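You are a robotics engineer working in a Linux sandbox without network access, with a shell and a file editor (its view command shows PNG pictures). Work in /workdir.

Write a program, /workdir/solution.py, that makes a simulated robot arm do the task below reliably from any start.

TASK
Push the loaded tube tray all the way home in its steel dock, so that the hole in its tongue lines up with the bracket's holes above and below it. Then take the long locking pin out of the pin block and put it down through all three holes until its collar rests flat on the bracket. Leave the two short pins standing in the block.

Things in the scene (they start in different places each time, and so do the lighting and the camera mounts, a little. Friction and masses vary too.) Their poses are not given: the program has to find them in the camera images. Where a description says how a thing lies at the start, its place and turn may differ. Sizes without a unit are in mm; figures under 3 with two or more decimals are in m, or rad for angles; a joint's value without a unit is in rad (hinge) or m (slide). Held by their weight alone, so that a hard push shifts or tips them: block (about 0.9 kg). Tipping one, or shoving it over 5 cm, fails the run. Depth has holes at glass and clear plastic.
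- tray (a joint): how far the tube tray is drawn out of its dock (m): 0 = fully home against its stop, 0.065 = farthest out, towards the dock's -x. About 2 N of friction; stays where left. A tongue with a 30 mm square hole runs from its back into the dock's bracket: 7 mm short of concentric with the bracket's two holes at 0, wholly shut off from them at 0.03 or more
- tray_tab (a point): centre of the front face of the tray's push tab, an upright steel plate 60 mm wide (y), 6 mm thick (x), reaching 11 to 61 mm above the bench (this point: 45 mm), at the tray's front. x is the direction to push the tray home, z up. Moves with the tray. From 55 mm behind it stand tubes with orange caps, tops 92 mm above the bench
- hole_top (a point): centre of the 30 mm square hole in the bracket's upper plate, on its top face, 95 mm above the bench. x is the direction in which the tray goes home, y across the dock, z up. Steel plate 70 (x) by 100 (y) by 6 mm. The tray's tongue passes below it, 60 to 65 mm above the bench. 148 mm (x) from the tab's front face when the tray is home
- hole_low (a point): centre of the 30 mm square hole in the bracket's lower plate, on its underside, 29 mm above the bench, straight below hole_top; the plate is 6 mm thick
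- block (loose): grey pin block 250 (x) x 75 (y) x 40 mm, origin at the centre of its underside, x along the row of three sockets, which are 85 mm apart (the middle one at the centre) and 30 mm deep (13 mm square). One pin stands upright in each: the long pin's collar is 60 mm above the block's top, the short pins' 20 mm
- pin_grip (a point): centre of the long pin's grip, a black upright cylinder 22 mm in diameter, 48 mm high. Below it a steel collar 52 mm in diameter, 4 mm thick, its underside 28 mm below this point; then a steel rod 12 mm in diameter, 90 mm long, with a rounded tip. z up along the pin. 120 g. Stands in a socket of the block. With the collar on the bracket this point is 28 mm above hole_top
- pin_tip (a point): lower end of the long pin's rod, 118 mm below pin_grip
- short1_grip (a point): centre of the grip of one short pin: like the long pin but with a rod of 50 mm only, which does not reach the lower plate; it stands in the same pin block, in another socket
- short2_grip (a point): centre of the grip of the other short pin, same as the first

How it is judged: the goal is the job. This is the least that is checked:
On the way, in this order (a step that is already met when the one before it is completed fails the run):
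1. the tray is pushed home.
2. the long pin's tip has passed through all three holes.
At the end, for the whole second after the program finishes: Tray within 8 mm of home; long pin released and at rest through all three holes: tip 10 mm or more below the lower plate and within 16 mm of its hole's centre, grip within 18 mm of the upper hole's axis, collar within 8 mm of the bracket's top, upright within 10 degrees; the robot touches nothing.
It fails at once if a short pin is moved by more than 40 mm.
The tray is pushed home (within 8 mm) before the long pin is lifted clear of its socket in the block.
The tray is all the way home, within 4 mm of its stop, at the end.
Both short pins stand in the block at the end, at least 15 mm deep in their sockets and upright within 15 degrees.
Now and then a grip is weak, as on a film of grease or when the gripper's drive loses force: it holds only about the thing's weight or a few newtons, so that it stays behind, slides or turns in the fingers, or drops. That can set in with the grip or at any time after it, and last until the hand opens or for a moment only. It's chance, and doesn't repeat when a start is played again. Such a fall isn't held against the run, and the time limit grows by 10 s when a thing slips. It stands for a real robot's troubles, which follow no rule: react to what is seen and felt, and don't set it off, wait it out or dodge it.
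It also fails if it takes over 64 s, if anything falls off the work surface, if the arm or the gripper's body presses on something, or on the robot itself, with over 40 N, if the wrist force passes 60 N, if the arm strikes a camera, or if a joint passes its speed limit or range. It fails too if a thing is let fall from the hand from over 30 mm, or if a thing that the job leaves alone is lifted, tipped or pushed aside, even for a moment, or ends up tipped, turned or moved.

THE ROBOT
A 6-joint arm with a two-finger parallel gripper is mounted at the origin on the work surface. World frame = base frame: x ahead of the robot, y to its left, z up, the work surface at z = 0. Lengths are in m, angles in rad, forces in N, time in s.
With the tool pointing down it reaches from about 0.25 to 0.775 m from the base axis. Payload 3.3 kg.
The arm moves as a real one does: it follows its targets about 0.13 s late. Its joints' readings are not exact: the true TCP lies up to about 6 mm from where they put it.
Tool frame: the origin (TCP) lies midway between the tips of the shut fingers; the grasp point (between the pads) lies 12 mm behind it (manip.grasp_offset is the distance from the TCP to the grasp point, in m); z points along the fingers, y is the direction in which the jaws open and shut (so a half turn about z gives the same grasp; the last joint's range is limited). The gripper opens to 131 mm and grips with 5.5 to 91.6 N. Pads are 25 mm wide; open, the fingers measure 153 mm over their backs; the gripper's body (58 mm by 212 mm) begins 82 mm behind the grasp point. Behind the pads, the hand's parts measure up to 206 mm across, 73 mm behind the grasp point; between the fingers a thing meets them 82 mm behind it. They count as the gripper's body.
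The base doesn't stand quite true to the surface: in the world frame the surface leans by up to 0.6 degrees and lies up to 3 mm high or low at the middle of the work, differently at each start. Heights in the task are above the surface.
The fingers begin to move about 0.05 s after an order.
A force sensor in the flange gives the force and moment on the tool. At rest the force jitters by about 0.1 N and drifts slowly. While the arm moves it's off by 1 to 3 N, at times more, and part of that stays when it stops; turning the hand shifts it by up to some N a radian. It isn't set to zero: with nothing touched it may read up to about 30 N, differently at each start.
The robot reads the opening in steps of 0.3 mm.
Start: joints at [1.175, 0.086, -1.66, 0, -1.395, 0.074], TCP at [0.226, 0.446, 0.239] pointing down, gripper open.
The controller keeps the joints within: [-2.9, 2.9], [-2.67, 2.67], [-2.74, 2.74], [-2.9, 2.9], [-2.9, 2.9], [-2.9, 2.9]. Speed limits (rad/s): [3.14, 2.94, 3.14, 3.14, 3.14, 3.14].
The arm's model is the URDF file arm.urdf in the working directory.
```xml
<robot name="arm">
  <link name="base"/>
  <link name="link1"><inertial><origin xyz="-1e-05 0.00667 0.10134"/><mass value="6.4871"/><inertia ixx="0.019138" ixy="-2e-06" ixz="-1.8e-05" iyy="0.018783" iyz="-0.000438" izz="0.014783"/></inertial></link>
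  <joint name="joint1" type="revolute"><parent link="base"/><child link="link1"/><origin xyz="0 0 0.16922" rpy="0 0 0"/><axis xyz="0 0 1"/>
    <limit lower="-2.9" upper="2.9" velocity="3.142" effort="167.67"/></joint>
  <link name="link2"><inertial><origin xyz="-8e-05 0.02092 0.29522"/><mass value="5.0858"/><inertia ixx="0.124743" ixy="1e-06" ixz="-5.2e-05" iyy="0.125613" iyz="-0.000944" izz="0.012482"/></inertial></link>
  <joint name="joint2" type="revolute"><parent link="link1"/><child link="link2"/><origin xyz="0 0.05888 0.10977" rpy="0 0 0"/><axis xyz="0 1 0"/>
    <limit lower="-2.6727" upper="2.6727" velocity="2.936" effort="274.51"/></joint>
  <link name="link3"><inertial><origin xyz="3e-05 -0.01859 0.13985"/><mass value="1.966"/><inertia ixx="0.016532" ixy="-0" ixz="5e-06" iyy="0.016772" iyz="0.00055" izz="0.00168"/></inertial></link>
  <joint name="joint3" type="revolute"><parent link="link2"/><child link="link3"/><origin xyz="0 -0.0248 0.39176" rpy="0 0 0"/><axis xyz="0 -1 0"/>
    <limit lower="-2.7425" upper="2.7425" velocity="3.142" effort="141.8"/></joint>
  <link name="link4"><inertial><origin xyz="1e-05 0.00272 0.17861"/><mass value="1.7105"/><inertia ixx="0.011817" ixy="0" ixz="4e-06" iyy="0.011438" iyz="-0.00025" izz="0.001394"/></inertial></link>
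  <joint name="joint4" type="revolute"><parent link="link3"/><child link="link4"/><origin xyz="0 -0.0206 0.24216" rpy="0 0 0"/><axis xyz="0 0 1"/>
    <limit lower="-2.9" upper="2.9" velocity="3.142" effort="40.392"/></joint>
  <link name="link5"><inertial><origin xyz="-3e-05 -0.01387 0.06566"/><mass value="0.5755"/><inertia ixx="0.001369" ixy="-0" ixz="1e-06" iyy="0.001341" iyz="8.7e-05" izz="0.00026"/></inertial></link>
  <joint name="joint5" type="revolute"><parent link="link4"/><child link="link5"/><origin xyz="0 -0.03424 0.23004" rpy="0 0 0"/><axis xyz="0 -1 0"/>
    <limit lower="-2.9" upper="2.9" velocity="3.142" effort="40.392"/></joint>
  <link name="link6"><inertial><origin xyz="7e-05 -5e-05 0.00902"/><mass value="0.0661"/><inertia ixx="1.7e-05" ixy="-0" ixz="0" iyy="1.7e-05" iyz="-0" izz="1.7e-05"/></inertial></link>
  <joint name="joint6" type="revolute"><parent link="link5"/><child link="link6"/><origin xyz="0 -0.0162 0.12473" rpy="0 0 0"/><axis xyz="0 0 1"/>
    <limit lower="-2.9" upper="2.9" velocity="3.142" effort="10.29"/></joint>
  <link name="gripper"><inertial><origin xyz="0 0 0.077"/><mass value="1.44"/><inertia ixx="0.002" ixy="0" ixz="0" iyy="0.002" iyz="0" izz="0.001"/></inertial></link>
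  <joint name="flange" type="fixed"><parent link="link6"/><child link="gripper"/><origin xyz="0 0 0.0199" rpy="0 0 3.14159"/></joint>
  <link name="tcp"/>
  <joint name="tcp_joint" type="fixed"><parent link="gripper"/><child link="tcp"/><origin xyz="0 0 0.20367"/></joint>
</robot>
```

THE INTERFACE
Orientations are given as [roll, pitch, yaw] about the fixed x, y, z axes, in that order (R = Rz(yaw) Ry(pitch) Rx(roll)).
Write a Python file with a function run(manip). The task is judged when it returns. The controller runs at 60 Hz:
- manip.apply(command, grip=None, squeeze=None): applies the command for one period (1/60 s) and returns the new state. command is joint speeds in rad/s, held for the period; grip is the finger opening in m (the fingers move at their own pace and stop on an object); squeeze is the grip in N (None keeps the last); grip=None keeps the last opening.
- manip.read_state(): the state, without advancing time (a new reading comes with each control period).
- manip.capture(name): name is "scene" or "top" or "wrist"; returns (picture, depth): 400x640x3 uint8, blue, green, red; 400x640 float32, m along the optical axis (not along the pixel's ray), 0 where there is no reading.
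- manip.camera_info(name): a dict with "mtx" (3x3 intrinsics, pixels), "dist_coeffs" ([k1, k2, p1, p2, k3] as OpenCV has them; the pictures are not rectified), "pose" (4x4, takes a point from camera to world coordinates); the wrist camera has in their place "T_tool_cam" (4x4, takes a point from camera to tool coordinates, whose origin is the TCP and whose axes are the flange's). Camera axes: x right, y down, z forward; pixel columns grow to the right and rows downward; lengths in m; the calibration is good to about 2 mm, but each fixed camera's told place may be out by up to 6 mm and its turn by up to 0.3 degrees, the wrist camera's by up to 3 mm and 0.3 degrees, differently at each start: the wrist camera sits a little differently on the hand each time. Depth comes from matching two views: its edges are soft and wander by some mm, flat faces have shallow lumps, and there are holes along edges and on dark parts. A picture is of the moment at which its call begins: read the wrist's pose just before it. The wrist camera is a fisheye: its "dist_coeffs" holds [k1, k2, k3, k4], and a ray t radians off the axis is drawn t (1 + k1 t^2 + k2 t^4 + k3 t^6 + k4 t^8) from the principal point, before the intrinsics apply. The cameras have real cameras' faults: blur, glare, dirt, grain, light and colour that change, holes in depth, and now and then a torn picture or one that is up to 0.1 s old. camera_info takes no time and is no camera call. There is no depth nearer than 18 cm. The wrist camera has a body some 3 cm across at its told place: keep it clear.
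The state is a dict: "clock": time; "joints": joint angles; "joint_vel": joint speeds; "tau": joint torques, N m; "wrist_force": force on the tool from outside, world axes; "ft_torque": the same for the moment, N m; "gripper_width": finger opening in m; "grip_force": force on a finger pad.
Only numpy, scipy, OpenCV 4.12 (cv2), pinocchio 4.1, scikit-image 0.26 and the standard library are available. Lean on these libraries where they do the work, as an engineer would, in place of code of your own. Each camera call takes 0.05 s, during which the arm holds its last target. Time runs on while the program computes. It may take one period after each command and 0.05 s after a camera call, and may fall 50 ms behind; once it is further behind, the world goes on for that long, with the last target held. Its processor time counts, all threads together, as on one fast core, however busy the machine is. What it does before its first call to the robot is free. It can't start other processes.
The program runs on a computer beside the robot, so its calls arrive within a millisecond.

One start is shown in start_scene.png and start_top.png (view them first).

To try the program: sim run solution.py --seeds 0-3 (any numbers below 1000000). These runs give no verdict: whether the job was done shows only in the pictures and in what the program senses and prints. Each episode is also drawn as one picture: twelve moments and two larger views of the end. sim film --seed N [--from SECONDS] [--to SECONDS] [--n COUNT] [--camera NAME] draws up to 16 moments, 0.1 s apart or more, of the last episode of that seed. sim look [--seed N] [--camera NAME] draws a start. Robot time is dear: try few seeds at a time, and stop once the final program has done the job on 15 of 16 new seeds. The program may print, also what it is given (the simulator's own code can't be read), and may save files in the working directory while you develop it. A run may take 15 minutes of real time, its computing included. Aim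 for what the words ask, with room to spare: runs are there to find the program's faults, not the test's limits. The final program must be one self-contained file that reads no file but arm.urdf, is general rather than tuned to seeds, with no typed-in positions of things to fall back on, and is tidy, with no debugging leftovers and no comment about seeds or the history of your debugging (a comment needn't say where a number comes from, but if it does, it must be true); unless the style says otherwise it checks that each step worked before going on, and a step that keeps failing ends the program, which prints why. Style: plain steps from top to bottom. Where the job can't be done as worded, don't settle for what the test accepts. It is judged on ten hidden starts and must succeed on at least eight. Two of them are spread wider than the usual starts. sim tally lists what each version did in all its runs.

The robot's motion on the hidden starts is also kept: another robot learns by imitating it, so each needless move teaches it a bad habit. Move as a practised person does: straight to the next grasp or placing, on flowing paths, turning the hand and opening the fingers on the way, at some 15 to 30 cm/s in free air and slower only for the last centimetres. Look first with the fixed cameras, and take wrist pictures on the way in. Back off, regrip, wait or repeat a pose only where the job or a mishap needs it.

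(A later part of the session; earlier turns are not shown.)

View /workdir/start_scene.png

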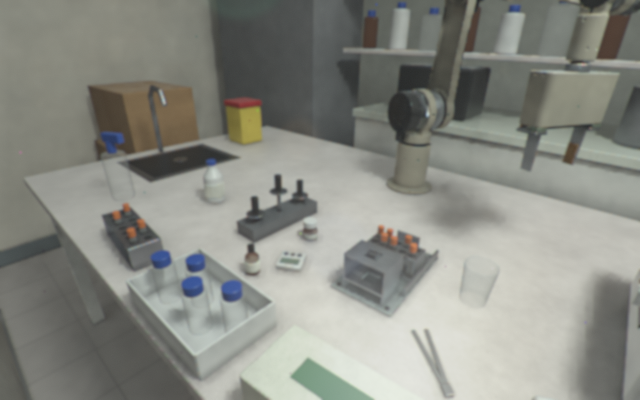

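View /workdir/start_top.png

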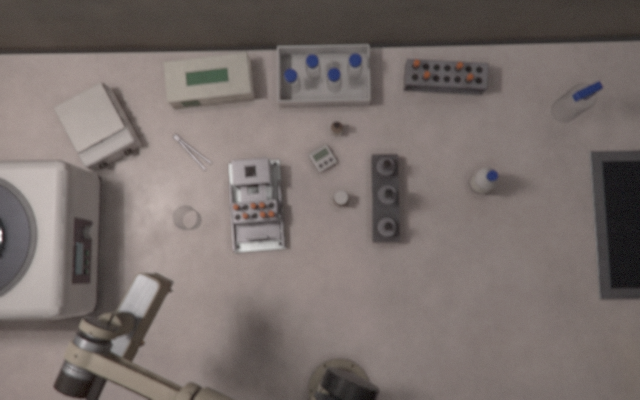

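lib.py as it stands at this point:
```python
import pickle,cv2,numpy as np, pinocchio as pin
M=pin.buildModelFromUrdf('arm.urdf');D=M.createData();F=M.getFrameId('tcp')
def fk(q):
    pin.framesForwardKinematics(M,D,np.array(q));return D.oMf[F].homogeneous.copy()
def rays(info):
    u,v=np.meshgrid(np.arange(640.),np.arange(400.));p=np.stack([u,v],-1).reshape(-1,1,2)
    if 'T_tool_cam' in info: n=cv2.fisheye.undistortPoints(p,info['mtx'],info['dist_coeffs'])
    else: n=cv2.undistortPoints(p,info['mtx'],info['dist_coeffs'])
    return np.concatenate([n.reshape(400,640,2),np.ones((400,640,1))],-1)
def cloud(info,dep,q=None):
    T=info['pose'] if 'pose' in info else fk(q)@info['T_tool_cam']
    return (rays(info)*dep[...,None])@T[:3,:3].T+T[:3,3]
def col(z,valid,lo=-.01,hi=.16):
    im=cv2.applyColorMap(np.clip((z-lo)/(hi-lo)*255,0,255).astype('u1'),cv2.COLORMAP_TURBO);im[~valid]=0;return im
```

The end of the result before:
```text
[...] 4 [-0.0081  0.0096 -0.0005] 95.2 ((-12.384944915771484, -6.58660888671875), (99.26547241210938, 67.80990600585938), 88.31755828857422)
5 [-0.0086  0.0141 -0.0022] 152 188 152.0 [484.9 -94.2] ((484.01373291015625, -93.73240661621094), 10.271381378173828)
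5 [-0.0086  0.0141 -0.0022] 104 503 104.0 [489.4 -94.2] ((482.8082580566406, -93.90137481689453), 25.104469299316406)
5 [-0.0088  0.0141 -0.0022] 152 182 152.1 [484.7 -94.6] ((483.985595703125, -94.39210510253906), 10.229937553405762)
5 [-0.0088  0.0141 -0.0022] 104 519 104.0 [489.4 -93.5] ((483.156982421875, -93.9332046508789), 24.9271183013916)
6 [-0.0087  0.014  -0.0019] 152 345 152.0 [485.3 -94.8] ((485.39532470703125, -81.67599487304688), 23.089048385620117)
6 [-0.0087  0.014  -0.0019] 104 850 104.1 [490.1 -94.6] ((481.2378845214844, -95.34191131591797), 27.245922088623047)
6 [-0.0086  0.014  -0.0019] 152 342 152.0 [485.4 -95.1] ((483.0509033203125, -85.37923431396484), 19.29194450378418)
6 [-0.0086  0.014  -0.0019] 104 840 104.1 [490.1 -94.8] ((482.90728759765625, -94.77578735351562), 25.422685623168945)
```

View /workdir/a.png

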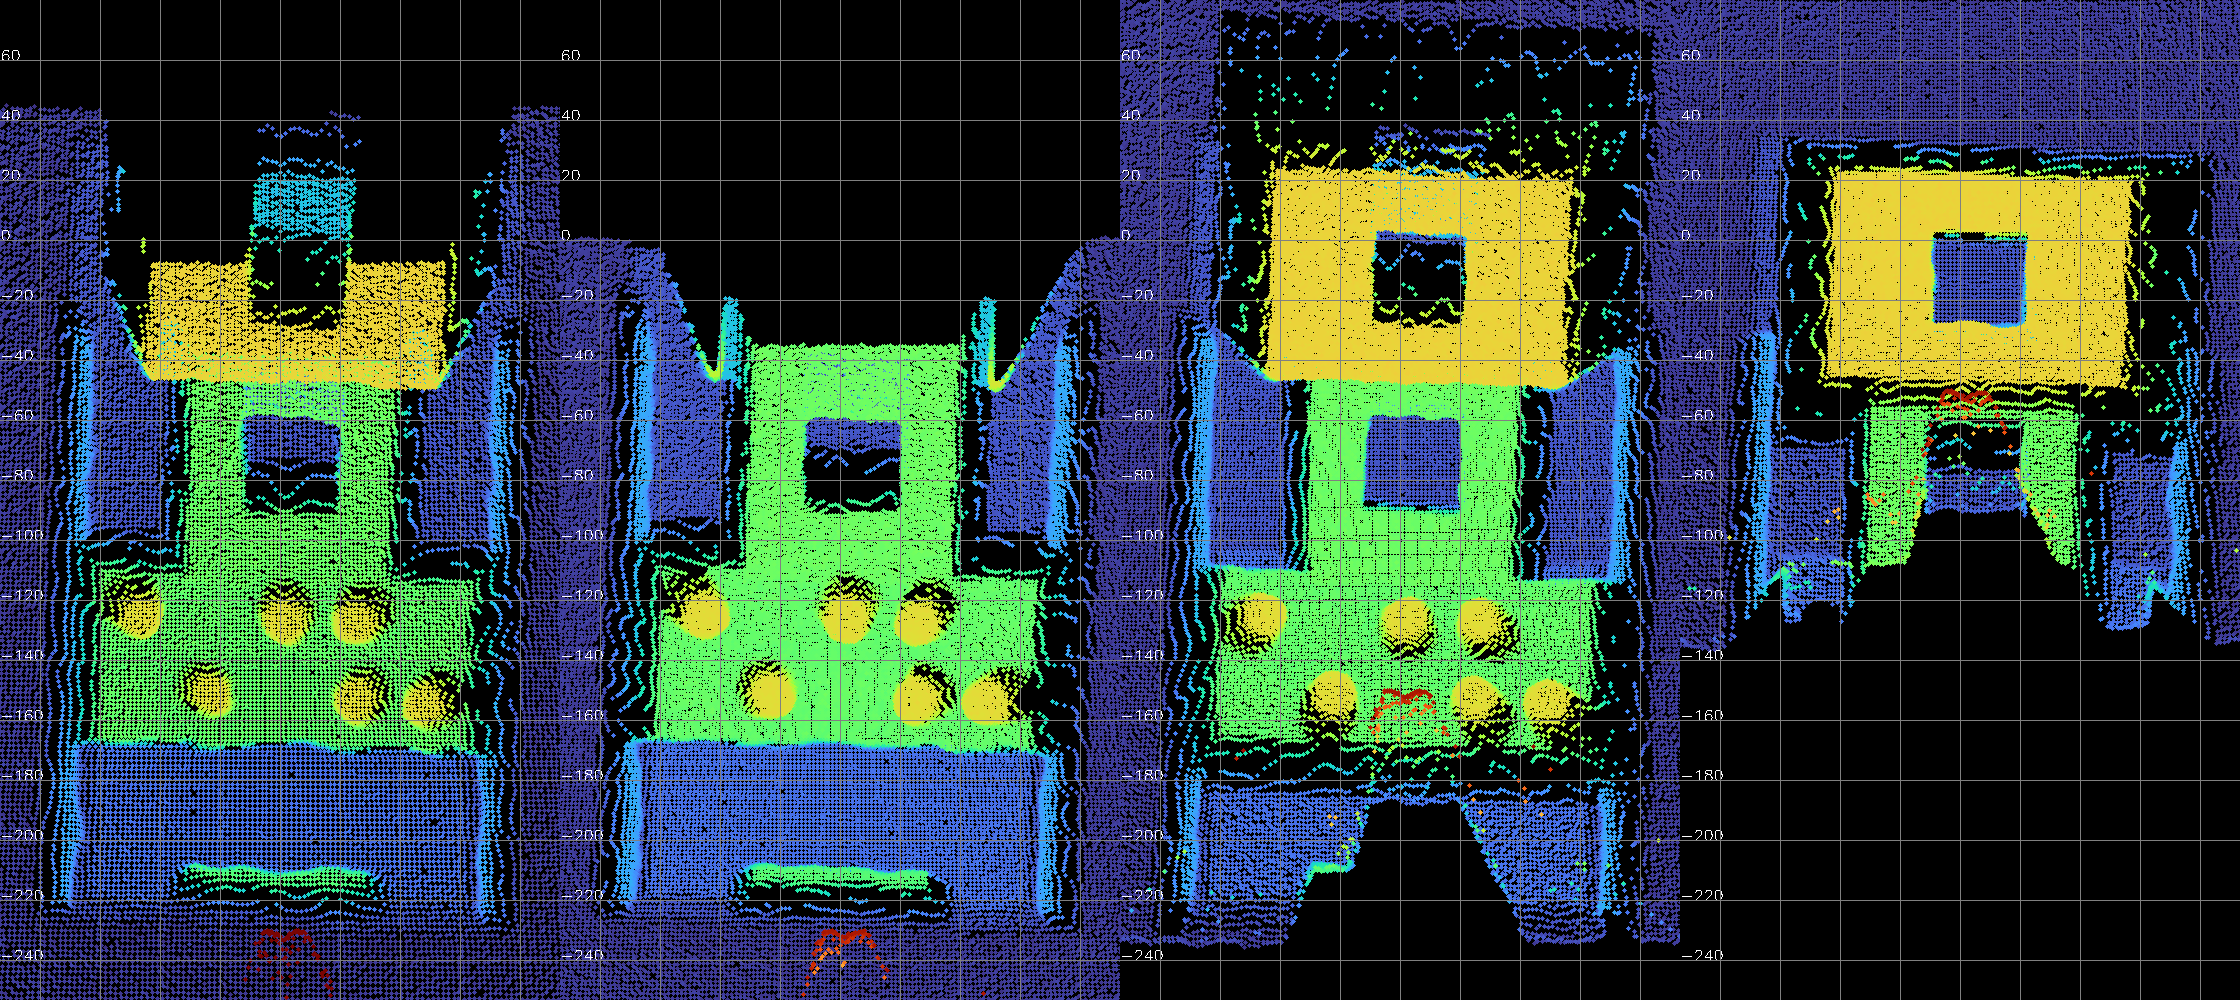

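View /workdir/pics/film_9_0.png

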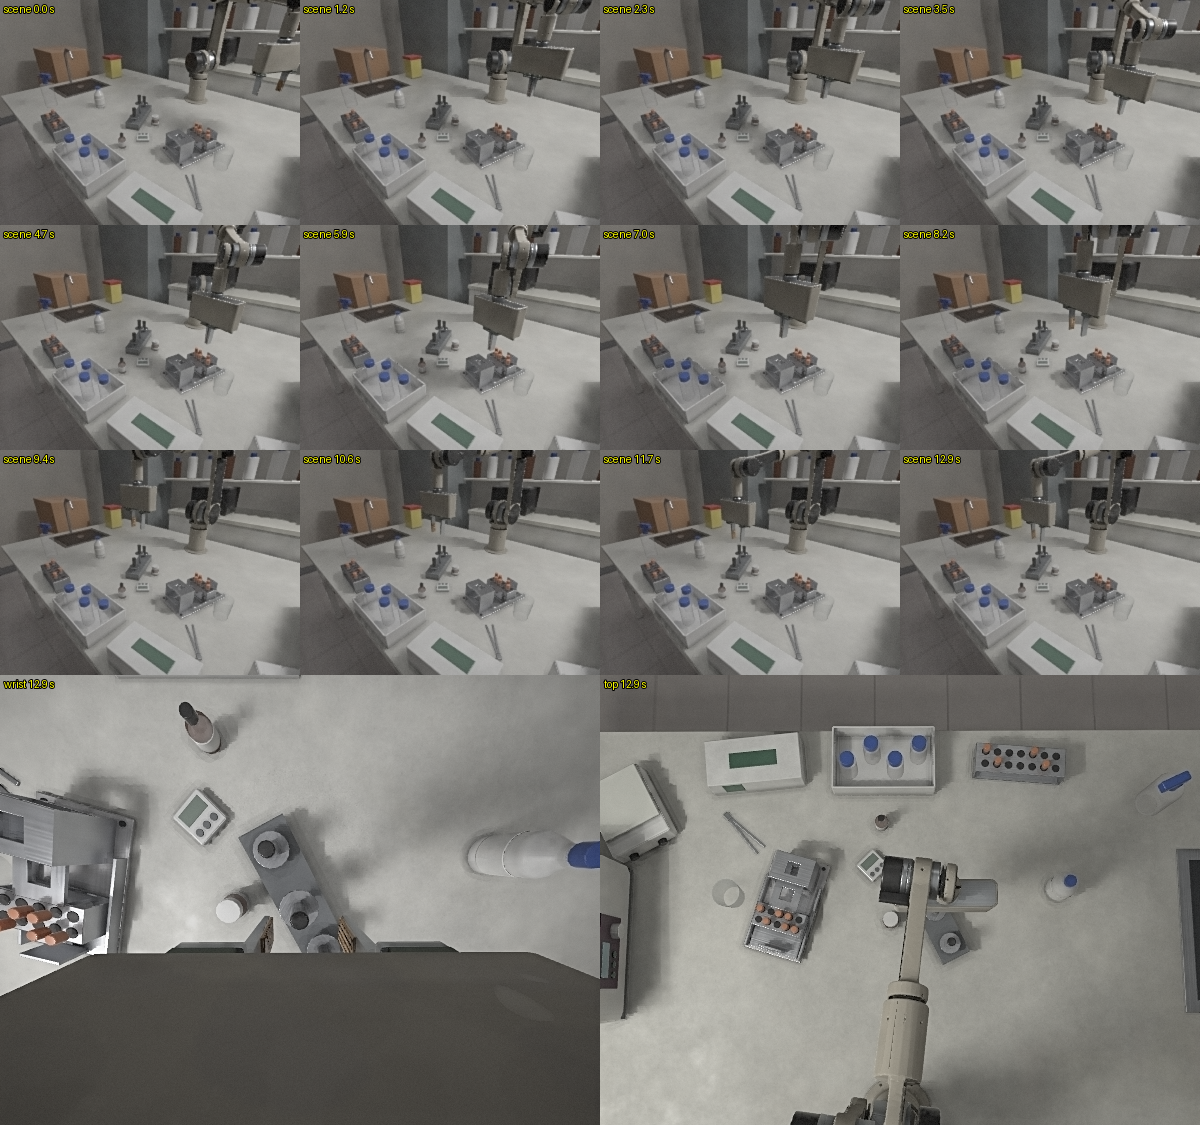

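```bash
cd /workdir; cat > v6.py <<'E'
from lib import *
ims=[]
for s in range(8):
    d=pickle.load(open(f'data/s{s}.pkl','rb'));info=d['wrist_info'];T=info['T_tool_cam'];r=rays(info)
    for j in range(2):
        dep=d['wrist'][j][1];P=((r*dep[...,None])@T[:3,:3].T+T[:3,3])*1e3
        o=[]
        for sg in(1,-1):
            k=(dep>0)&(P[...,2]<3)&(abs(P[...,0])<30)&(abs(P[...,1]*sg-68)<15);Q=P[k]
            o.append((k.sum(),np.median(Q,0).round(1),np.percentile(Q[:,0],95).round(1)))
        print(s,(T[:3,3]*1e3).round(1),*o)
    a=d['wrist'][0][0][205:265,200:260];z=col(P[205:265,200:260,2],dep[205:265,200:260]>0,-20,20)
    a2=d['wrist'][0][0][205:265,395:455];z2=col(P[205:265,395:455,2],dep[205:265,395:455]>0,-20,20)
    ims.append(cv2.resize(np.vstack([a,z,a2,z2]),None,fx=4,fy=4,interpolation=0))
cv2.imwrite('a.png',np.hstack(ims))
E
python v6.py
```

View /workdir/a.png

```text
0 [  65.6   -3.7 -183.4] (np.int64(175), array([-1.1, 67.9, -8.7]), np.float64(8.6)) (np.int64(160), array([ -1. , -64.7,  -9. ]), np.float64(8.8))
0 [  65.6   -3.7 -183.4] (np.int64(189), array([-0.3, 67.9, -8.4]), np.float64(8.2)) (np.int64(149), array([ -0.6, -64.9,  -8.9]), np.float64(9.3))
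1 [  65.6   -3.7 -183.4] (np.int64(146), array([-0.3, 64.8, -8.5]), np.float64(9.3)) (np.int64(173), array([  0.3, -67.6,  -8.6]), np.float64(9.7))
1 [  65.6   -3.7 -183.4] (np.int64(138), array([-0.8, 64.8, -8.9]), np.float64(9.0)) (np.int64(168), array([ -0.2, -67.2,  -8.5]), np.float64(9.8))
2 [  65.7   -3.7 -183.4] (np.int64(187), array([-1.4, 67.6, -8.6]), np.float64(8.3)) (np.int64(172), array([ -1.4, -64.5,  -8.7]), np.float64(8.8))
2 [  65.7   -3.7 -183.4] (np.int64(176), array([-2.2, 67.7, -8.8]), np.float64(8.2)) (np.int64(174), array([ -1.1, -64.4,  -8.3]), np.float64(8.7))
3 [  65.7   -3.7 -183.4] (np.int64(142), array([ 0.7, 66.9, -9.3]), np.float64(10.5)) (np.int64(125), array([ -0.3, -65.2,  -9.7]), np.float64(10.6))
3 [  65.7   -3.7 -183.4] (np.int64(134), array([ 0.2, 67.1, -8.6]), np.float64(10.9)) (np.int64(125), array([  0.6, -65.3,  -9.5]), np.float64(11.1))
4 [  65.6   -3.7 -183.4] (np.int64(194), array([ 1.6, 67.2, -7.2]), np.float64(11.3)) (np.int64(190), array([  3. , -65.3,  -7.3]), np.float64(11.4))
4 [  65.6   -3.7 -183.4] (np.int64(207), array([ 2.4, 67. , -7.5]), np.float64(11.2)) (np.int64(185), array([  2.3, -65.1,  -7.6]), np.float64(11.4))
5 [  65.7   -3.7 -183.4] (np.int64(170), array([ 2.8, 67.8, -7.4]), np.float64(12.3)) (np.int64(163), array([  2.7, -64.3,  -8.2]), np.float64(13.2))
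5 [  65.7   -3.7 -183.4] (np.int64(184), array([ 2.4, 67.8, -7.8]), np.float64(12.7)) (np.int64(153), array([  3.1, -64.3,  -7.8]), np.float64(13.2))
6 [  65.6   -3.7 -183.4] (np.int64(126), array([-0.9, 67.7, -9.4]), np.float64(10.2)) (np.int64(108), array([ -1.2, -64. ,  -9.9]), np.float64(10.4))
6 [  65.6   -3.7 -183.4] (np.int64(136), array([ 0.3, 67.6, -9.7]), np.float64(10.3)) (np.int64(103), array([ -1.3, -63.9,  -9.8]), np.float64(11.1))
7 [  65.6   -3.7 -183.4] (np.int64(148), array([ 1.9, 66.1, -8.9]), np.float64(10.5)) (np.int64(131), array([  1.6, -65.3,  -9.4]), np.float64(11.1))
7 [  65.6   -3.7 -183.4] (np.int64(143), array([ 1.1, 66. , -9.1]), np.float64(10.7)) (np.int64(145), array([  1. , -65.4,  -9.4]), np.float64(11.0))
```

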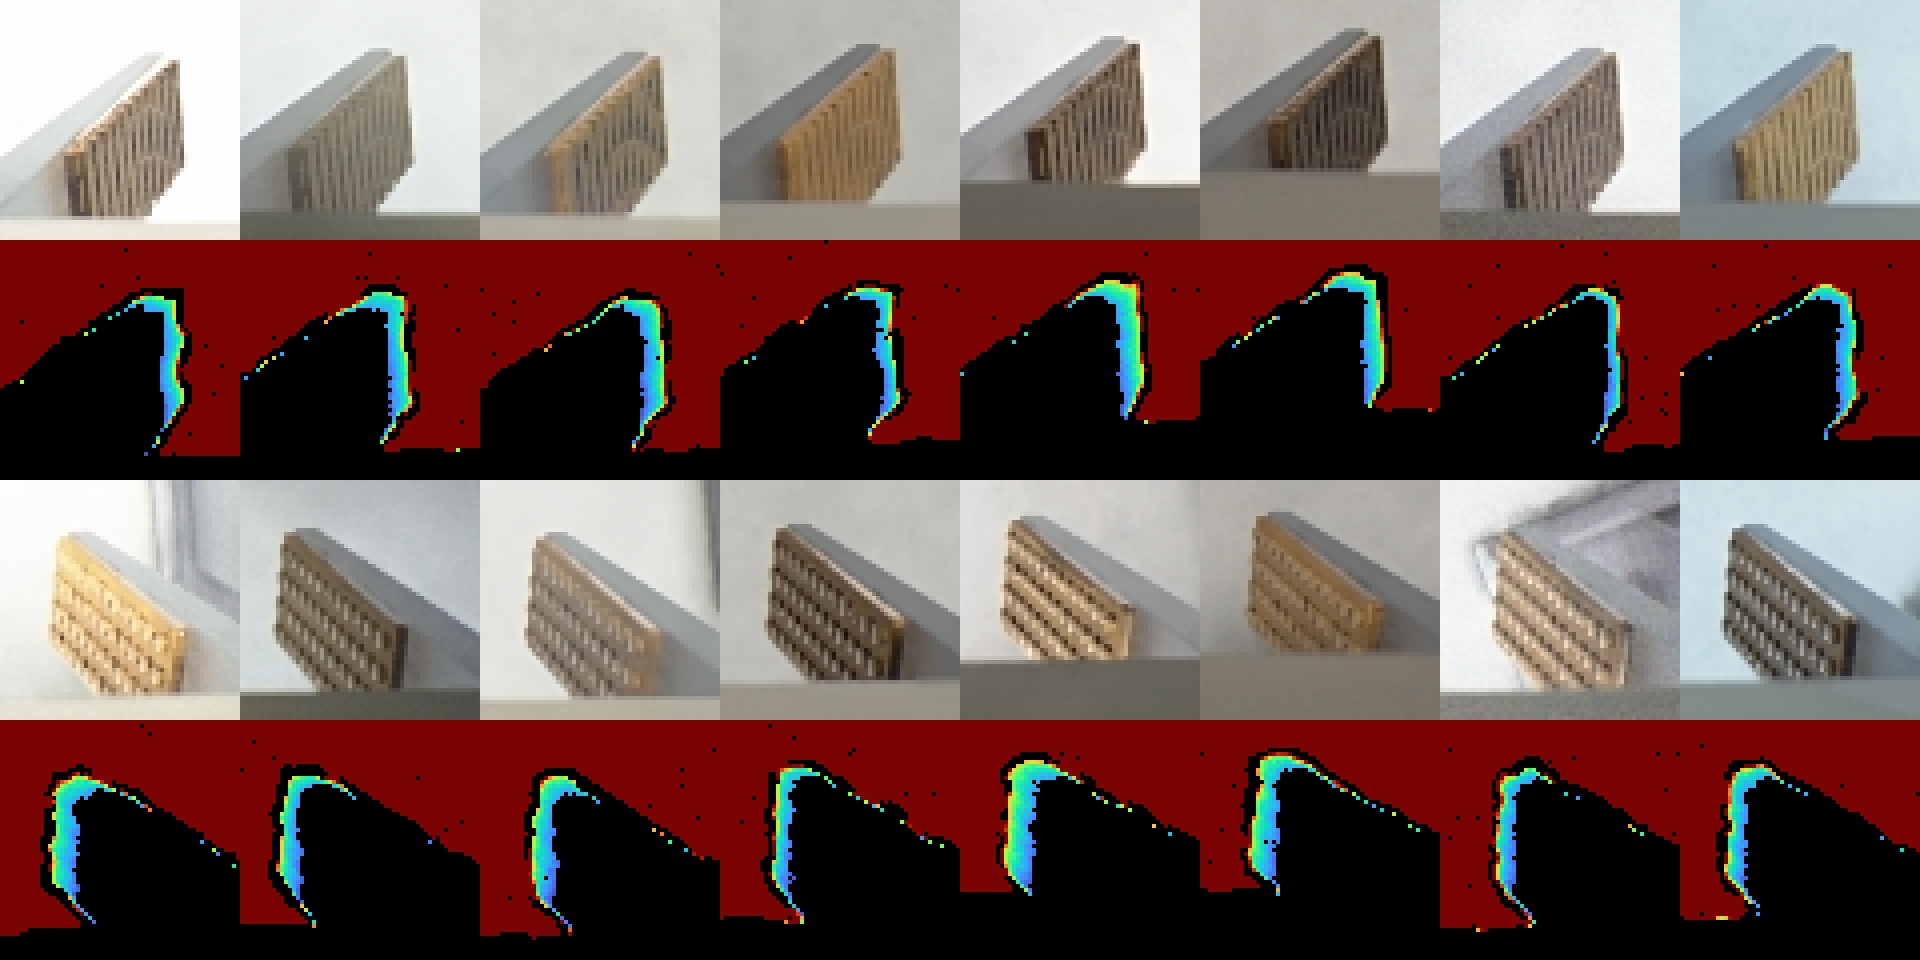

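```bash
cd /workdir; cat > solution.py <<'E'
"""Push the tube tray home in its dock, then lock it with the long pin."""
from dataclasses import dataclass

import cv2
import numpy as np
import pinocchio as pin
from scipy import ndimage
from scipy.optimize import least_squares
from scipy.spatial.transform import Rotation
from scipy.special import expit

cv2.setNumThreads(1)

DT = 1 / 60
UP = np.array([0.0, 0.0, 1.0])
JOINT_RANGE = np.array([2.9, 2.67, 2.74, 2.9, 2.9, 2.9]) - 0.03
JOINT_SPEED = 2.2
AIR_SPEED = 0.28

# The dock: x along the push, origin under the bracket's hole.
PLATE_TOP = 0.095
TRAY_TOP = 0.064
TAB_X = -0.148
TONGUE_SHORT = 0.007
PUSH_HEIGHT = 0.038

# The long pin: distances along its axis, upwards from the centre of its grip.
GRIP_RADIUS, GRIP_HALF = 0.011, 0.024
COLLAR_RADIUS, COLLAR_UNDER = 0.026, -0.028
ROD_RADIUS, TIP = 0.006, -0.118
GRIP_IN_BLOCK = 0.128
SOCKET_DEPTH = 0.030
SOCKETS = (-0.085, 0.0, 0.085)

# The hand.
PAD_HALF = 0.0125
OPENING = 0.060
SQUEEZE = 45.0

MODEL = pin.buildModelFromUrdf("arm.urdf")
DATA = MODEL.createData()
TCP = MODEL.getFrameId("tcp")


class Failure(Exception):
    """A step could not be done; the message says why."""


# ---------------------------------------------------------------- geometry

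def unit(v):
    return v / np.linalg.norm(v)


def heading(yaw):
    return np.array([np.cos(yaw), np.sin(yaw), 0.0])


def pointing_down(yaw):
    return Rotation.from_euler("xyz", [np.pi, 0, yaw]).as_matrix()


def turn_onto(a, b):
    """The smallest rotation that takes direction a to direction b."""
    return Rotation.align_vectors([b], [a])[0].as_matrix()


def angle_between(a, b):
    return np.arccos(np.clip(unit(a) @ unit(b), -1, 1))


def local(xy, x, y, yaw):
    """Coordinates of the points xy in a plane frame at (x, y, yaw)."""
    dx, dy, c, s = xy[..., 0] - x, xy[..., 1] - y, np.cos(yaw), np.sin(yaw)
    return c * dx + s * dy, c * dy - s * dx


def box(u, v, u0, u1, half_v):
    """Signed distance to a rectangle that is centred on v = 0; negative inside."""
    return np.maximum(np.maximum(u0 - u, u - u1), np.abs(v) - half_v)


def plate_outline(u, v):
    return np.maximum(box(u, v, -0.035, 0.035, 0.050), -box(u, v, -0.015, 0.015, 0.015))


def tray_outline(u, v):
    """Tab, tube rack and pierced tongue of the tray when it is home."""
    solid = np.minimum(box(u, v, -0.101, -0.044, 0.062), box(u, v, -0.060, 0.030, 0.035))
    solid = np.minimum(solid, box(u, v, TAB_X, TAB_X + 0.006, 0.030))
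    return np.maximum(solid, -box(u + TONGUE_SHORT, v, -0.015, 0.015, 0.015))


def pin_distance(points, grip, axis):
    """Signed distance from points to the long pin."""
    d = points - grip
    h = d @ axis
    r = np.sqrt(np.maximum(np.einsum("ij,ij->i", d, d) - h * h, 0))
    parts = []
    for radius, low, high in ((GRIP_RADIUS, -GRIP_HALF, GRIP_HALF),
                              (COLLAR_RADIUS - 0.001, COLLAR_UNDER, -GRIP_HALF),
                              (ROD_RADIUS, TIP, COLLAR_UNDER)):
        a, b = r - radius, np.maximum(low - h, h - high)
        parts.append(np.hypot(np.maximum(a, 0), np.maximum(b, 0)) + np.minimum(np.maximum(a, b), 0))
    return np.min(parts, axis=0)


@dataclass
class Dock:
    x: float
    y: float
    yaw: float
    draw: float
    bench: float

    def point(self, along, height):
        return np.array([self.x, self.y, self.bench + height]) + along * heading(self.yaw)


@dataclass
class Pin:
    grip: np.ndarray
    axis: np.ndarray

    def point(self, along):
        return self.grip + along * self.axis

    def moved(self, pose):
        return Pin(pose.rotation @ self.grip + pose.translation, pose.rotation @ self.axis)


# ------------------------------------------------------------------ motion

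def tool_pose(q):
    pin.framesForwardKinematics(MODEL, DATA, q)
    return DATA.oMf[TCP].copy()


def joint_step(q, position, rotation):
    """One damped Newton step from the joints q towards a tool pose."""
    now = tool_pose(q)
    error = np.r_[position - now.translation, pin.log3(rotation @ now.rotation.T)]
    J = pin.computeFrameJacobian(MODEL, DATA, q, TCP, pin.LOCAL_WORLD_ALIGNED)
    return J.T @ np.linalg.solve(J @ J.T + 1e-5 * np.eye(6), error)


@dataclass
class Stroke:
    """A straight move and turn at an even pace, eased in and out over `ease` seconds."""
    shift: np.ndarray
    turn: np.ndarray
    cruise: float
    ease: float
    age: float = 0.0

    def left(self):
        return self.cruise + self.ease - self.age

    def share(self):
        def ramp(t):
            s = min(max(t / self.ease, 0), 1)
            return self.ease * (s ** 3 - s ** 4 / 2) + max(t - self.ease, 0)
        return (ramp(self.age) - ramp(self.age - self.cruise)) / self.cruise


class Arm:
    """Moves the tool by strokes that add up, so that one flows into the next."""

    def __init__(self, manip):
        self.manip = manip
        self.state = manip.read_state()
        self.q = np.array(self.state["joints"])
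        self.force = np.array(self.state["wrist_force"])
        self.opening = None
        self.drop_strokes()

    @property
    def pose(self):
        return tool_pose(np.array(self.state["joints"]))

    @property
    def width(self):
        return self.state["gripper_width"]

    def drop_strokes(self):
        target = tool_pose(self.q)
        self.goal, self.goal_rotation = target.translation.copy(), target.rotation.copy()
        self.strokes = []

    def glide(self, position, rotation=None, speed=AIR_SPEED, ease=0.4):
        """Add the stroke that moves the end of the present motion to the given pose."""
        rotation = self.goal_rotation if rotation is None else rotation
        shift, turn = position - self.goal, pin.log3(rotation @ self.goal_rotation.T)
        cruise = max(np.linalg.norm(shift) / speed, np.linalg.norm(turn) / 1.3, 0.05)
        self.goal, self.goal_rotation = np.array(position), rotation
        self.strokes.append(Stroke(shift, turn, cruise, ease))
        return self.strokes[-1]

    def glide_to_height(self, z, **pace):
        return self.glide(np.r_[self.goal[:2], z], **pace)

    def glide_over(self, point, rotation=None, **pace):
        return self.glide(np.r_[point[:2], self.goal[2]], rotation, **pace)

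    def step(self):
        position, rotation = self.goal.copy(), self.goal_rotation
        for stroke in reversed(self.strokes):
            stroke.age += DT
            rest = 1 - stroke.share()
            position -= rest * stroke.shift
            rotation = pin.exp3(-rest * stroke.turn) @ rotation
        self.strokes = [stroke for stroke in self.strokes if stroke.left() > 0]
        dq = joint_step(self.q, position, rotation)
        dq /= max(1, np.abs(dq).max() / (JOINT_SPEED * DT))
        dq = np.clip(self.q + dq, -JOINT_RANGE, JOINT_RANGE) - self.q
        self.q += dq
        self.state = self.manip.apply(dq / DT, grip=self.opening, squeeze=SQUEEZE)
        self.force += 0.4 * (self.state["wrist_force"] - self.force)

    def play(self, stroke=None, lead=0.0, until=lambda: False):
        """Go on until `lead` s before the end of a stroke (or of all). True if `until` came first."""
        while max((s.left() for s in ([stroke] if stroke else self.strokes)), default=lead) > lead:
            self.step()
            if until():
                return True
        return False

    def go_on(self, seconds, until=lambda: False):
        for _ in range(round(seconds / DT)):
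            self.step()
            if until():
                return True
        return False

    def halt(self, direction):
        """Stop at a contact: take back the lead that the target has along `direction`."""
        self.drop_strokes()
        lead = (self.goal - self.pose.translation) @ direction
        self.glide(self.goal - lead * direction, speed=0.1, ease=0.05)


# -------------------------------------------------------------- perception

@dataclass
class View:
    """Depth points in the world, with their heights above the bench seen in the same picture."""
    points: np.ndarray
    heights: np.ndarray
    smooth: np.ndarray
    eye: np.ndarray
    tool: pin.SE3
    plane: np.ndarray

    def bench(self, xy):
        return self.plane @ [xy[0], xy[1], 1]

    def normal(self):
        return unit(np.r_[-self.plane[:2], 1])


def bench_plane(points):
    """Coefficients of z = a x + b y + c for the bench."""
    points = points[np.abs(points[:, 2]) < 0.04]
    if len(points) < 200:
        raise Failure("the bench is not seen in the depth picture")
    points = points[::len(points) // 3000 + 1]
    counts, edges = np.histogram(points[:, 2], 20, (-0.04, 0.04))
    plane = np.array([0, 0, edges[counts.argmax()] + 0.002])
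    A = np.c_[points[:, :2], np.ones(len(points))]
    for band in (0.008, 0.005, 0.004, 0.003):
        near = np.abs(A @ plane - points[:, 2]) < band
        plane = np.linalg.lstsq(A[near], points[near, 2], rcond=None)[0]
    return plane


class Camera:
    def __init__(self, manip, name):
        self.manip, self.name = manip, name
        info = manip.camera_info(name)
        self.on_wrist = "T_tool_cam" in info
        self.mount = np.array(info["T_tool_cam" if self.on_wrist else "pose"])
        undistort = cv2.fisheye.undistortPoints if self.on_wrist else cv2.undistortPoints
        # The rays vary slowly, so they are worked out on a grid of every fourth pixel.
        grid = np.stack(np.meshgrid(np.arange(-1, 161), np.arange(-1, 101)), -1) * 4 + 1.5
        rays = undistort(grid.reshape(-1, 1, 2), np.array(info["mtx"]), np.array(info["dist_coeffs"]))
        rays = cv2.resize(rays.reshape(grid.shape), None, fx=4, fy=4)[4:-4, 4:-4]
        self.rays = np.dstack([rays, np.ones((400, 640))]).astype(np.float32)

    def cloud(self, depth, pose):
        return cv2.transform(self.rays * depth[..., None], pose[:3])

    def align_with_fingers(self):
        """Correct the wrist camera's told place by where it sees the open fingertips."""
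        half = self.manip.read_state()["gripper_width"] / 2
        for _ in range(3):
            depth = self.manip.capture(self.name)[1]
            p = self.cloud(depth, self.mount)[(depth > 0) & (depth < 0.22)]
            p = p[(p[:, 2] < 0.003) & (np.abs(p[:, 0]) < 0.03)]
            tips = [p[np.abs(p[:, 1] - side * half) < 0.012] for side in (-1, 1)]
            if min(map(len, tips)) > 40:
                # Depth wears some 2 mm off the pad's edge.
                self.mount[0, 3] -= np.mean([np.percentile(t[:, 0], 95) for t in tips]) - (PAD_HALF - 0.002)
                self.mount[1, 3] -= np.mean([np.median(t[:, 1]) for t in tips])
                return

    def view(self, centre, radius, frames=1):
        """Take a picture and keep what lies within `radius` of `centre`, seen from above."""
        tool = tool_pose(np.array(self.manip.read_state()["joints"]))
        pose = tool.homogeneous @ self.mount if self.on_wrist else self.mount
        depths = [self.manip.capture(self.name)[1] for _ in range(frames)]
        depth = depths[0] if frames == 1 else sum(depths) / np.maximum(sum((d > 0) * np.float32(1) for d in depths), 1)
        cloud = self.cloud(depth, pose)
        keep = (depth > 0) & (cv2.magnitude(cloud[..., 0] - float(centre[0]), cloud[..., 1] - float(centre[1])) < radius)
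        spread = cv2.morphologyEx(cv2.medianBlur(depth, 3), cv2.MORPH_GRADIENT, np.ones((3, 3), np.uint8))
        points = cloud[keep].astype(float)
        plane = bench_plane(points)
        heights = points[:, 2] - points[:, :2] @ plane[:2] - plane[2]
        return View(points, heights, spread[keep] < 0.009, pose[:3, 3], tool, plane)


class HeightMap:
    """The bench from above, as the top camera sees it."""
    CELL = 0.005
    CORNER = np.array([0.05, -0.70])
    SHAPE = (180, 280)

    def __init__(self, view):
        cells = np.round((view.points[:, :2] - self.CORNER) / self.CELL).astype(int)
        inside = np.all((cells >= 0) & (cells < self.SHAPE), axis=1)
        z = np.full(self.SHAPE, -1.0)
        np.maximum.at(z, tuple(cells[inside].T), view.heights[inside])
        self.z = np.maximum(z, 0).astype(np.float32)
        self.xy = np.moveaxis(np.indices(self.SHAPE), 0, -1) * self.CELL + self.CORNER

    def tallest(self, start, end, radius):
        """Height of the tallest thing within `radius` of a line."""
        d, line = self.xy - start[:2], end[:2] - start[:2]
        along = np.clip(d @ line / max(line @ line, 1e-9), 0, 1)
        return self.z[np.linalg.norm(d - along[..., None] * line, axis=-1) < radius].max(initial=0)

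    def match(self, shape, yaws):
        """Best (misfit, x, y, yaw) of a shape, which gives heights and a mask over (u, v)."""
        reach = 32
        z = cv2.GaussianBlur(np.minimum(self.z, 0.13), (0, 0), 1)
        z = cv2.copyMakeBorder(z, reach, reach, reach, reach, cv2.BORDER_CONSTANT)
        grid = (np.moveaxis(np.indices((2 * reach + 1,) * 2), 0, -1) - reach) * self.CELL
        best = []
        for yaw in yaws:
            model, mask = (a.astype(np.float32) for a in shape(*local(grid, 0, 0, yaw)))
            model = cv2.GaussianBlur(model, (0, 0), 1) * mask
            cost = (cv2.matchTemplate(z * z, mask, cv2.TM_CCORR)
                    - 2 * cv2.matchTemplate(z, model, cv2.TM_CCORR)) / (model ** 2).sum() + 1
            cell = np.unravel_index(cost.argmin(), cost.shape)
            best.append((cost[cell], *self.xy[cell], yaw))
        return min(best)


DOCK_MIDDLE = -0.075


def dock_shape(u, v):
    u = u + DOCK_MIDDLE
    z = np.where(box(u, v, -0.212, 0.045, 0.072) < 0, 0.012, 0)
    z = np.where(tray_outline(u + 0.05, v) < 0, TRAY_TOP, z)
    z = np.where(plate_outline(u, v) < 0, PLATE_TOP, z)
    return z, box(u, v, -0.21, 0.06, 0.085) < 0


def block_shape(u, v):
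    z = np.where(box(u, v, -0.125, 0.125, 0.0375) < 0, 0.04, 0)
    for socket in SOCKETS:
        r = np.hypot(u - socket, v)
        z = np.where(r < GRIP_RADIUS, 0.12, np.where(r < COLLAR_RADIUS, 0.075, z))
    return z, box(u, v, -0.145, 0.145, 0.06) < 0


def fit_dock(view, guess, noise=0.004, with_tray=True):
    """Fit the outlines of the bracket's plate and of the tray to a view; None if they do not fit."""
    layers = [(PLATE_TOP, lambda xy, p: plate_outline(*local(xy, *p[:3])))]
    if with_tray:
        layers.append((TRAY_TOP, lambda xy, p: tray_outline(*local(xy, *(p[:2] - p[3] * heading(p[2])[:2]), p[2]))))
    eye_height = view.eye[2] - view.bench(view.eye)
    start = p = np.array([guess.x, guess.y, guess.yaw, guess.draw])
    rays = []
    for level, outline in layers:
        # Every ray that gets down to the layer either stops on it or passes it by.
        seen = view.heights < level + 1.5 * noise
        stretch = (eye_height - level) / (eye_height - view.heights[seen])
        xy = view.eye[:2] + (view.points[seen, :2] - view.eye[:2]) * stretch[:, None]
        near = outline(xy, p) < 0.03
        rays.append((outline, xy[near], view.heights[seen][near] > level - 2 * noise))

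    for softness in (0.005, 0.0015):
        edges = []
        for outline, xy, stopped in rays:
            near = np.flatnonzero(np.abs(outline(xy, p)) < 4 * softness)
            near = near[::len(near) // 1200 + 1]
            edges.append((outline, xy[near], stopped[near]))
        if sum(stopped.sum() for _, _, stopped in edges) < 100:
            return None

        def misfit(p):
            return np.concatenate([expit(-outline(xy, p) / softness) - stopped for outline, xy, stopped in edges]
                                  + [(p - start) * [20, 20, 3, 20]])
        p = least_squares(misfit, p, x_scale=[1, 1, 10, 1], method="lm", ftol=1e-3, max_nfev=40).x

    agreement = np.concatenate([(outline(xy, p) < 0) == stopped for outline, xy, stopped in edges]).mean()
    print(f"   dock fit {np.round(p, 4)} z {view.bench(p):.4f} agree {agreement:.2f} tcp {view.tool.translation.round(3)}")
    return Dock(*p, view.bench(p)) if agreement > 0.75 else None


def fit_pin(points, guess, tilt_cost=0.02, bands=(0.012, 0.004)):
    """Fit the long pin to depth points. Gives the pin and the number of points that lie on it."""
    sideways = np.linalg.svd(guess.axis[None])[2][1:]

    def pose(p):
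        axis = unit(guess.axis + p[3:] @ sideways)
        return Pin(guess.point(-GRIP_HALF) + p[:3] + GRIP_HALF * axis, axis)

    def distance(p, points):
        trial = pose(p)
        return pin_distance(points, trial.grip, trial.axis)

    p = np.zeros(5)
    for band in bands:
        near = points[np.abs(distance(p, points)) < band]
        if len(near) < 30:
            return guess, 0
        near = near[::len(near) // 600 + 1]
        p = least_squares(lambda p: np.r_[distance(p, near), tilt_cost * p[3:], 0.02 * p[:3]], p,
                          x_scale=[1, 1, 1, 30, 30], loss="soft_l1", f_scale=band / 4, ftol=1e-3, max_nfev=12).x
    return pose(p), int((np.abs(distance(p, points)) < 0.0015).sum())


def upright_pin(view, near, height):
    """The long pin standing with its grip about `height` above the bench, near a point; or None."""
    close = view.smooth & (np.linalg.norm(view.points[:, :2] - near[:2], axis=1) < 0.05)
    collar = view.points[close & (np.abs(view.heights - height + GRIP_HALF) < 0.004)]
    if len(collar) < 60:
        return None
    xy = np.mean(np.percentile(collar[:, :2], [2, 98], axis=0), axis=0)
    guess = Pin(np.r_[xy, np.median(collar[:, 2]) + GRIP_HALF], view.normal())
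    found, count = fit_pin(view.points[close & (view.heights > height - 0.028)], guess)
    print(f"   pin {found.grip.round(4)} {found.axis.round(3)} n {count} h {found.grip[2] - view.bench(found.grip):.4f} tcp {view.tool.translation.round(3)}")
    return found if count > 100 else None


def pin_in_hand(view, guess):
    """The long pin in tool coordinates, near an earlier guess; None if it is not seen there."""
    points = (view.points[view.smooth] - view.tool.translation) @ view.tool.rotation
    points = points[np.linalg.norm(points - guess.point(-0.04), axis=1) < 0.09]
    points = points[(points[:, 2] > 0.003) | (np.abs(points[:, 1]) < GRIP_RADIUS - 0.002) | (points[:, 0] > 0.018)]
    found, count = fit_pin(points, guess, bands=(0.025, 0.008, 0.003))
    print(f"   held {found.grip.round(4)} {found.axis.round(3)} n {count}/{len(points)} tcp {view.tool.translation.round(3)}")
    return found if count > 150 else None


def look_on_the_way(arm, measure, place, what):
    """Take wrist pictures while moving until two agree, since one may be stale or torn."""
    found = []
    for _ in range(6):
        result = measure()
        if result is not None:
            if any(np.linalg.norm(place(result) - place(earlier)) < 0.003 for earlier in found):
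                return result
            found.append(result)
        arm.go_on(0.1)
    raise Failure(f"the wrist camera gives no steady sight of {what}")


# ------------------------------------------------------------------- steps

def survey(top):
    """Find the dock and the long pin roughly, with the top camera."""
    for _ in range(3):
        view = top.view((0.5, 0.0), 0.65, frames=2)
        heights = HeightMap(view)
        dock_misfit, x, y, yaw = heights.match(dock_shape, np.radians(np.arange(-180, 180, 12)))
        x, y, _ = np.array([x, y, 0]) - DOCK_MIDDLE * heading(yaw)
        dock = fit_dock(view, Dock(x, y, yaw, 0.05, 0), noise=0.009)
        block_misfit, x, y, yaw = heights.match(block_shape, np.radians(np.arange(-90, 90, 10)))
        sockets = [np.array([x, y, 0]) + s * heading(yaw) for s in SOCKETS]
        above = [view.points[(view.heights > 0.125) & (np.linalg.norm(view.points[:, :2] - s[:2], axis=1) < 0.035)]
                 for s in sockets]
        tallest = max(above, key=len)
        print(f"   survey {dock_misfit:.2f} {block_misfit:.2f} {[len(a) for a in above]} block {x:.3f} {y:.3f} {yaw:.2f}")
        if dock is not None and max(dock_misfit, block_misfit) < 0.3 and len(tallest) >= 5:
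            xy = np.median(tallest[:, :2], axis=0)
            return heights, dock, np.r_[xy, view.bench(xy) + GRIP_IN_BLOCK]
    raise Failure("the top camera does not show both the dock and the long pin in its block")


def dock_place(dock):
    return dock.point(0, 0)


def push_tray_home(arm, wrist, heights, dock):
    """Push the tab with the shut fingers until the stop is felt. Gives the dock as seen afterwards."""
    def see_dock():
        return fit_dock(wrist.view(dock.point(-0.09, 0), 0.19), dock)

    def before_tab(gap):
        return dock.point(TAB_X - dock.draw - PAD_HALF - gap, PUSH_HEIGHT)

    arm.opening = 0.0
    for _ in range(3):
        across = arm.glide_over(before_tab(0.02), pointing_down(dock.yaw))
        arm.glide_to_height(dock.bench + 0.20, speed=0.05)
        arm.play(across, lead=0.25)
        arm.glide_to_height(dock.bench + 0.11, speed=0.16)
        arm.play(across, lead=-0.03)
        dock = look_on_the_way(arm, see_dock, lambda d: d.point(-d.draw, 0)[:2], "the tray")
        arm.glide_over(before_tab(0.016), pointing_down(dock.yaw), ease=0.3)
        down = arm.glide_to_height(before_tab(0)[2], speed=0.16, ease=0.3)
        arm.play(down, lead=0.15)

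        ahead, rest = heading(dock.yaw), arm.force.copy()
        home = dock.point(TAB_X - PAD_HALF, PUSH_HEIGHT)

        def stop_felt():
            return (rest - arm.force) @ ahead > 9
        felt = arm.play(arm.glide(home - 0.007 * ahead, speed=0.09, ease=0.3), lead=0.25, until=stop_felt)
        felt = felt or arm.play(arm.glide(home + 0.02 * ahead, speed=0.018, ease=0.2), until=stop_felt)
        print(f"   push felt {felt} at {(arm.pose.translation - home) @ ahead:.4f} t {arm.state['clock']:.2f}")
        arm.halt(ahead)
        arm.play(arm.glide(arm.goal - 0.010 * ahead, speed=0.1, ease=0.25), lead=0.12)
        arm.glide_to_height(dock.bench + 0.20, speed=0.2)
        arm.play(until=lambda: arm.pose.translation[2] > dock.bench + 0.10)
        dock.draw = 0.0
        dock = look_on_the_way(arm, see_dock, lambda d: d.point(0, 0)[:2], "the dock")
        if felt and dock.draw < 0.003:
            return dock
    raise Failure(f"the tray stays {dock.draw * 1000:.0f} mm short of home")


def run(manip):
    arm = Arm(manip)
    top, wrist = Camera(manip, "top"), Camera(manip, "wrist")
    wrist.align_with_fingers()
    heights, rough_dock, grip = survey(top)
    print("t", manip.read_state()["clock"], grip)
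    dock = push_tray_home(arm, wrist, heights, rough_dock)
    grip += dock.point(-0.07, 0) - rough_dock.point(-0.07, 0)

    across = arm.glide_over(grip)
    arm.opening = OPENING
    arm.play(across, lead=0.25)
    arm.glide_to_height(grip[2] + 0.025, speed=0.1)
    arm.play(across, lead=-0.03)
    print("guess", grip)
    found = look_on_the_way(arm, lambda: upright_pin(wrist.view(grip, 0.16), grip, GRIP_IN_BLOCK), lambda p: p.grip[:2], "the long pin")
    arm.glide(found.grip - manip.grasp_offset * UP, speed=0.12, ease=0.3)
    arm.play(lead=-0)
    arm.opening = 0.0
    arm.go_on(0.6, until=lambda: arm.state["grip_force"] > 0.8 * SQUEEZE)
    print("grasp", arm.state["clock"], arm.width, arm.state["grip_force"])
    held = Pin(np.array([0, 0, -manip.grasp_offset]), -UP)
    up = arm.glide_to_height(dock.bench + 0.14 - TIP - manip.grasp_offset, speed=0.18, ease=0.5)
    arm.play(up, lead=0.5)
    held = pin_in_hand(wrist.view(grip, 0.16), held)
    target = dock.point(-TONGUE_SHORT / 2, PLATE_TOP)
    across = arm.glide_over(target)
    arm.play(across, lead=0.1)
    arm.glide_to_height(target[2] + 0.015 - TIP - manip.grasp_offset, speed=0.08)
    arm.play(across, lead=-0.05)
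    for _ in range(2):
        view = wrist.view(target, 0.16)
        held = pin_in_hand(view, held)
        d = fit_dock(view, dock, with_tray=False)
        arm.go_on(0.05)
    target = d.point(-TONGUE_SHORT / 2, PLATE_TOP)
    rotation = turn_onto(arm.goal_rotation @ held.axis, UP) @ arm.goal_rotation
    seat = target - rotation @ held.point(COLLAR_UNDER)
    arm.play(arm.glide_over(seat, rotation, ease=0.2), lead=0.15)
    rest = arm.force.copy()
    touch = lambda: (arm.force - rest)[2] > 6
    felt = arm.play(arm.glide(seat + 0.006 * UP, speed=0.1, ease=0.3), lead=0.25, until=touch)
    felt = felt or arm.play(arm.glide(seat - 0.01 * UP, speed=0.018, ease=0.2), until=touch)
    print("seat", felt, arm.pose.translation - seat, arm.state["clock"])
    arm.halt(-UP)
    arm.opening = OPENING
    arm.go_on(0.25)
    arm.play(arm.glide(arm.goal + 0.07 * UP, speed=0.2))
    upright_pin(wrist.view(target, 0.16), target, PLATE_TOP - COLLAR_UNDER)
E
cat > v7.py <<'E'
import solution as S,pickle,time,numpy as np
class Fake:
    def __init__(s,d):s.d=d;s.i=0
    def camera_info(s,n):return s.d[n+'_info']
    def read_state(s):return s.d['state']
    def capture(s,n):s.i+=1;return s.d[n][s.i%2]
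for s in range(8):
    m=Fake(pickle.load(open(f'data/s{s}.pkl','rb')));t=time.time()
    top,w=S.Camera(m,'top'),S.Camera(m,'wrist');w.align_with_fingers();t1=time.time()
    h,d,g=S.survey(top);print(s,g.round(3),w.mount[:3,3].round(4),t1-t,time.time()-t1)
E
OMP_NUM_THREADS=1 python v7.py
cat > rec.py <<'E'
import sys,pickle,time,traceback,numpy as np
sys.path.insert(0,'/workdir')
import solution
class Rec:
    def __init__(s,m):s.m=m;s.log=[];s.pics=[];s.grasp_offset=m.grasp_offset
    def apply(s,c,grip=None,squeeze=None):
        st=s.m.apply(c,grip=grip,squeeze=squeeze);s.log.append((np.array(c),grip,st));return st
    def read_state(s):return s.m.read_state()
    def camera_info(s,n):return s.m.camera_info(n)
    def capture(s,n):
        st=s.m.read_state();r=s.m.capture(n);s.pics.append((n,st,r));return r
def run(m):
    r=Rec(m)
    try: solution.run(r)
    except Exception: print(traceback.format_exc())
    f=f'/workdir/data/r{int(time.time()*10)%10**6}.pkl';print(f)
    pickle.dump((r.log,r.pics,{n:m.camera_info(n) for n in('top','wrist','scene')}),open(f,'wb'))
E
```

```text
   dock fit [ 0.5964  0.2525 -0.3028  0.0512] z 0.0098 agree 0.76 tcp [0.226 0.446 0.238]
   survey 0.07 0.05 [0, 58, 0] block 0.495 -0.095 0.52
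0 [ 0.493 -0.094  0.135] [ 0.0674 -0.0052 -0.1834] 0.023522615432739258 0.13951492309570312
   dock fit [ 0.6662 -0.0969  0.2611  0.0463] z -0.0013 agree 0.76 tcp [0.226 0.446 0.238]
   survey 0.06 0.09 [51, 0, 0] block 0.570 0.300 -0.17
1 [0.488 0.321 0.13 ] [ 0.0667 -0.0026 -0.1834] 0.017958641052246094 0.1266038417816162
   dock fit [ 0.6381  0.2607 -0.267   0.0587] z 0.0055 agree 0.81 tcp [0.226 0.446 0.238]
   survey 0.10 0.07 [0, 65, 0] block 0.545 -0.180 -0.52
2 [ 0.545 -0.182  0.13 ] [ 0.0677 -0.0054 -0.1834] 0.016214609146118164 0.12875699996948242
   dock fit [ 0.6064 -0.2104  0.0589  0.0416] z -0.0057 agree 0.80 tcp [0.226 0.446 0.238]
   survey 0.10 0.07 [49, 0, 0] block 0.645 0.085 -0.17
3 [0.562 0.091 0.122] [ 0.0651 -0.0046 -0.1834] 0.011113882064819336 0.1267390251159668
   dock fit [ 0.6359  0.2337 -0.2625  0.0532] z 0.0013 agree 0.80 tcp [0.226 0.446 0.238]
   survey 0.07 0.10 [0, 54, 0] block 0.505 -0.100 0.35
4 [ 0.508 -0.098  0.13 ] [ 0.0649 -0.0047 -0.1834] 0.007367372512817383 0.12374496459960938
   dock fit [ 0.6702 -0.227  -0.1264  0.0586] z -0.0088 agree 0.79 tcp [0.226 0.446 0.238]
   survey 0.12 0.06 [0, 0, 60] block 0.585 0.220 -0.52
5 [0.657 0.173 0.122] [ 0.0632 -0.0054 -0.1834] 0.007523536682128906 0.12313556671142578
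   dock fit [ 0.5362  0.2271 -0.065   0.0411] z -0.0003 agree 0.77 tcp [0.226 0.446 0.238]
   survey 0.08 0.09 [0, 56, 0] block 0.540 -0.135 0.00
6 [ 0.533 -0.131  0.129] [ 0.0654 -0.0056 -0.1834] 0.013753175735473633 0.12935614585876465
   dock fit [ 0.5657 -0.2508 -0.1403  0.05  ] z -0.0067 agree 0.80 tcp [0.226 0.446 0.238]
   survey 0.07 0.08 [61, 0, 0] block 0.470 0.230 0.52
7 [0.393 0.186 0.123] [ 0.0653 -0.004  -0.1834] 0.0075130462646484375 0.1287860870361328
```

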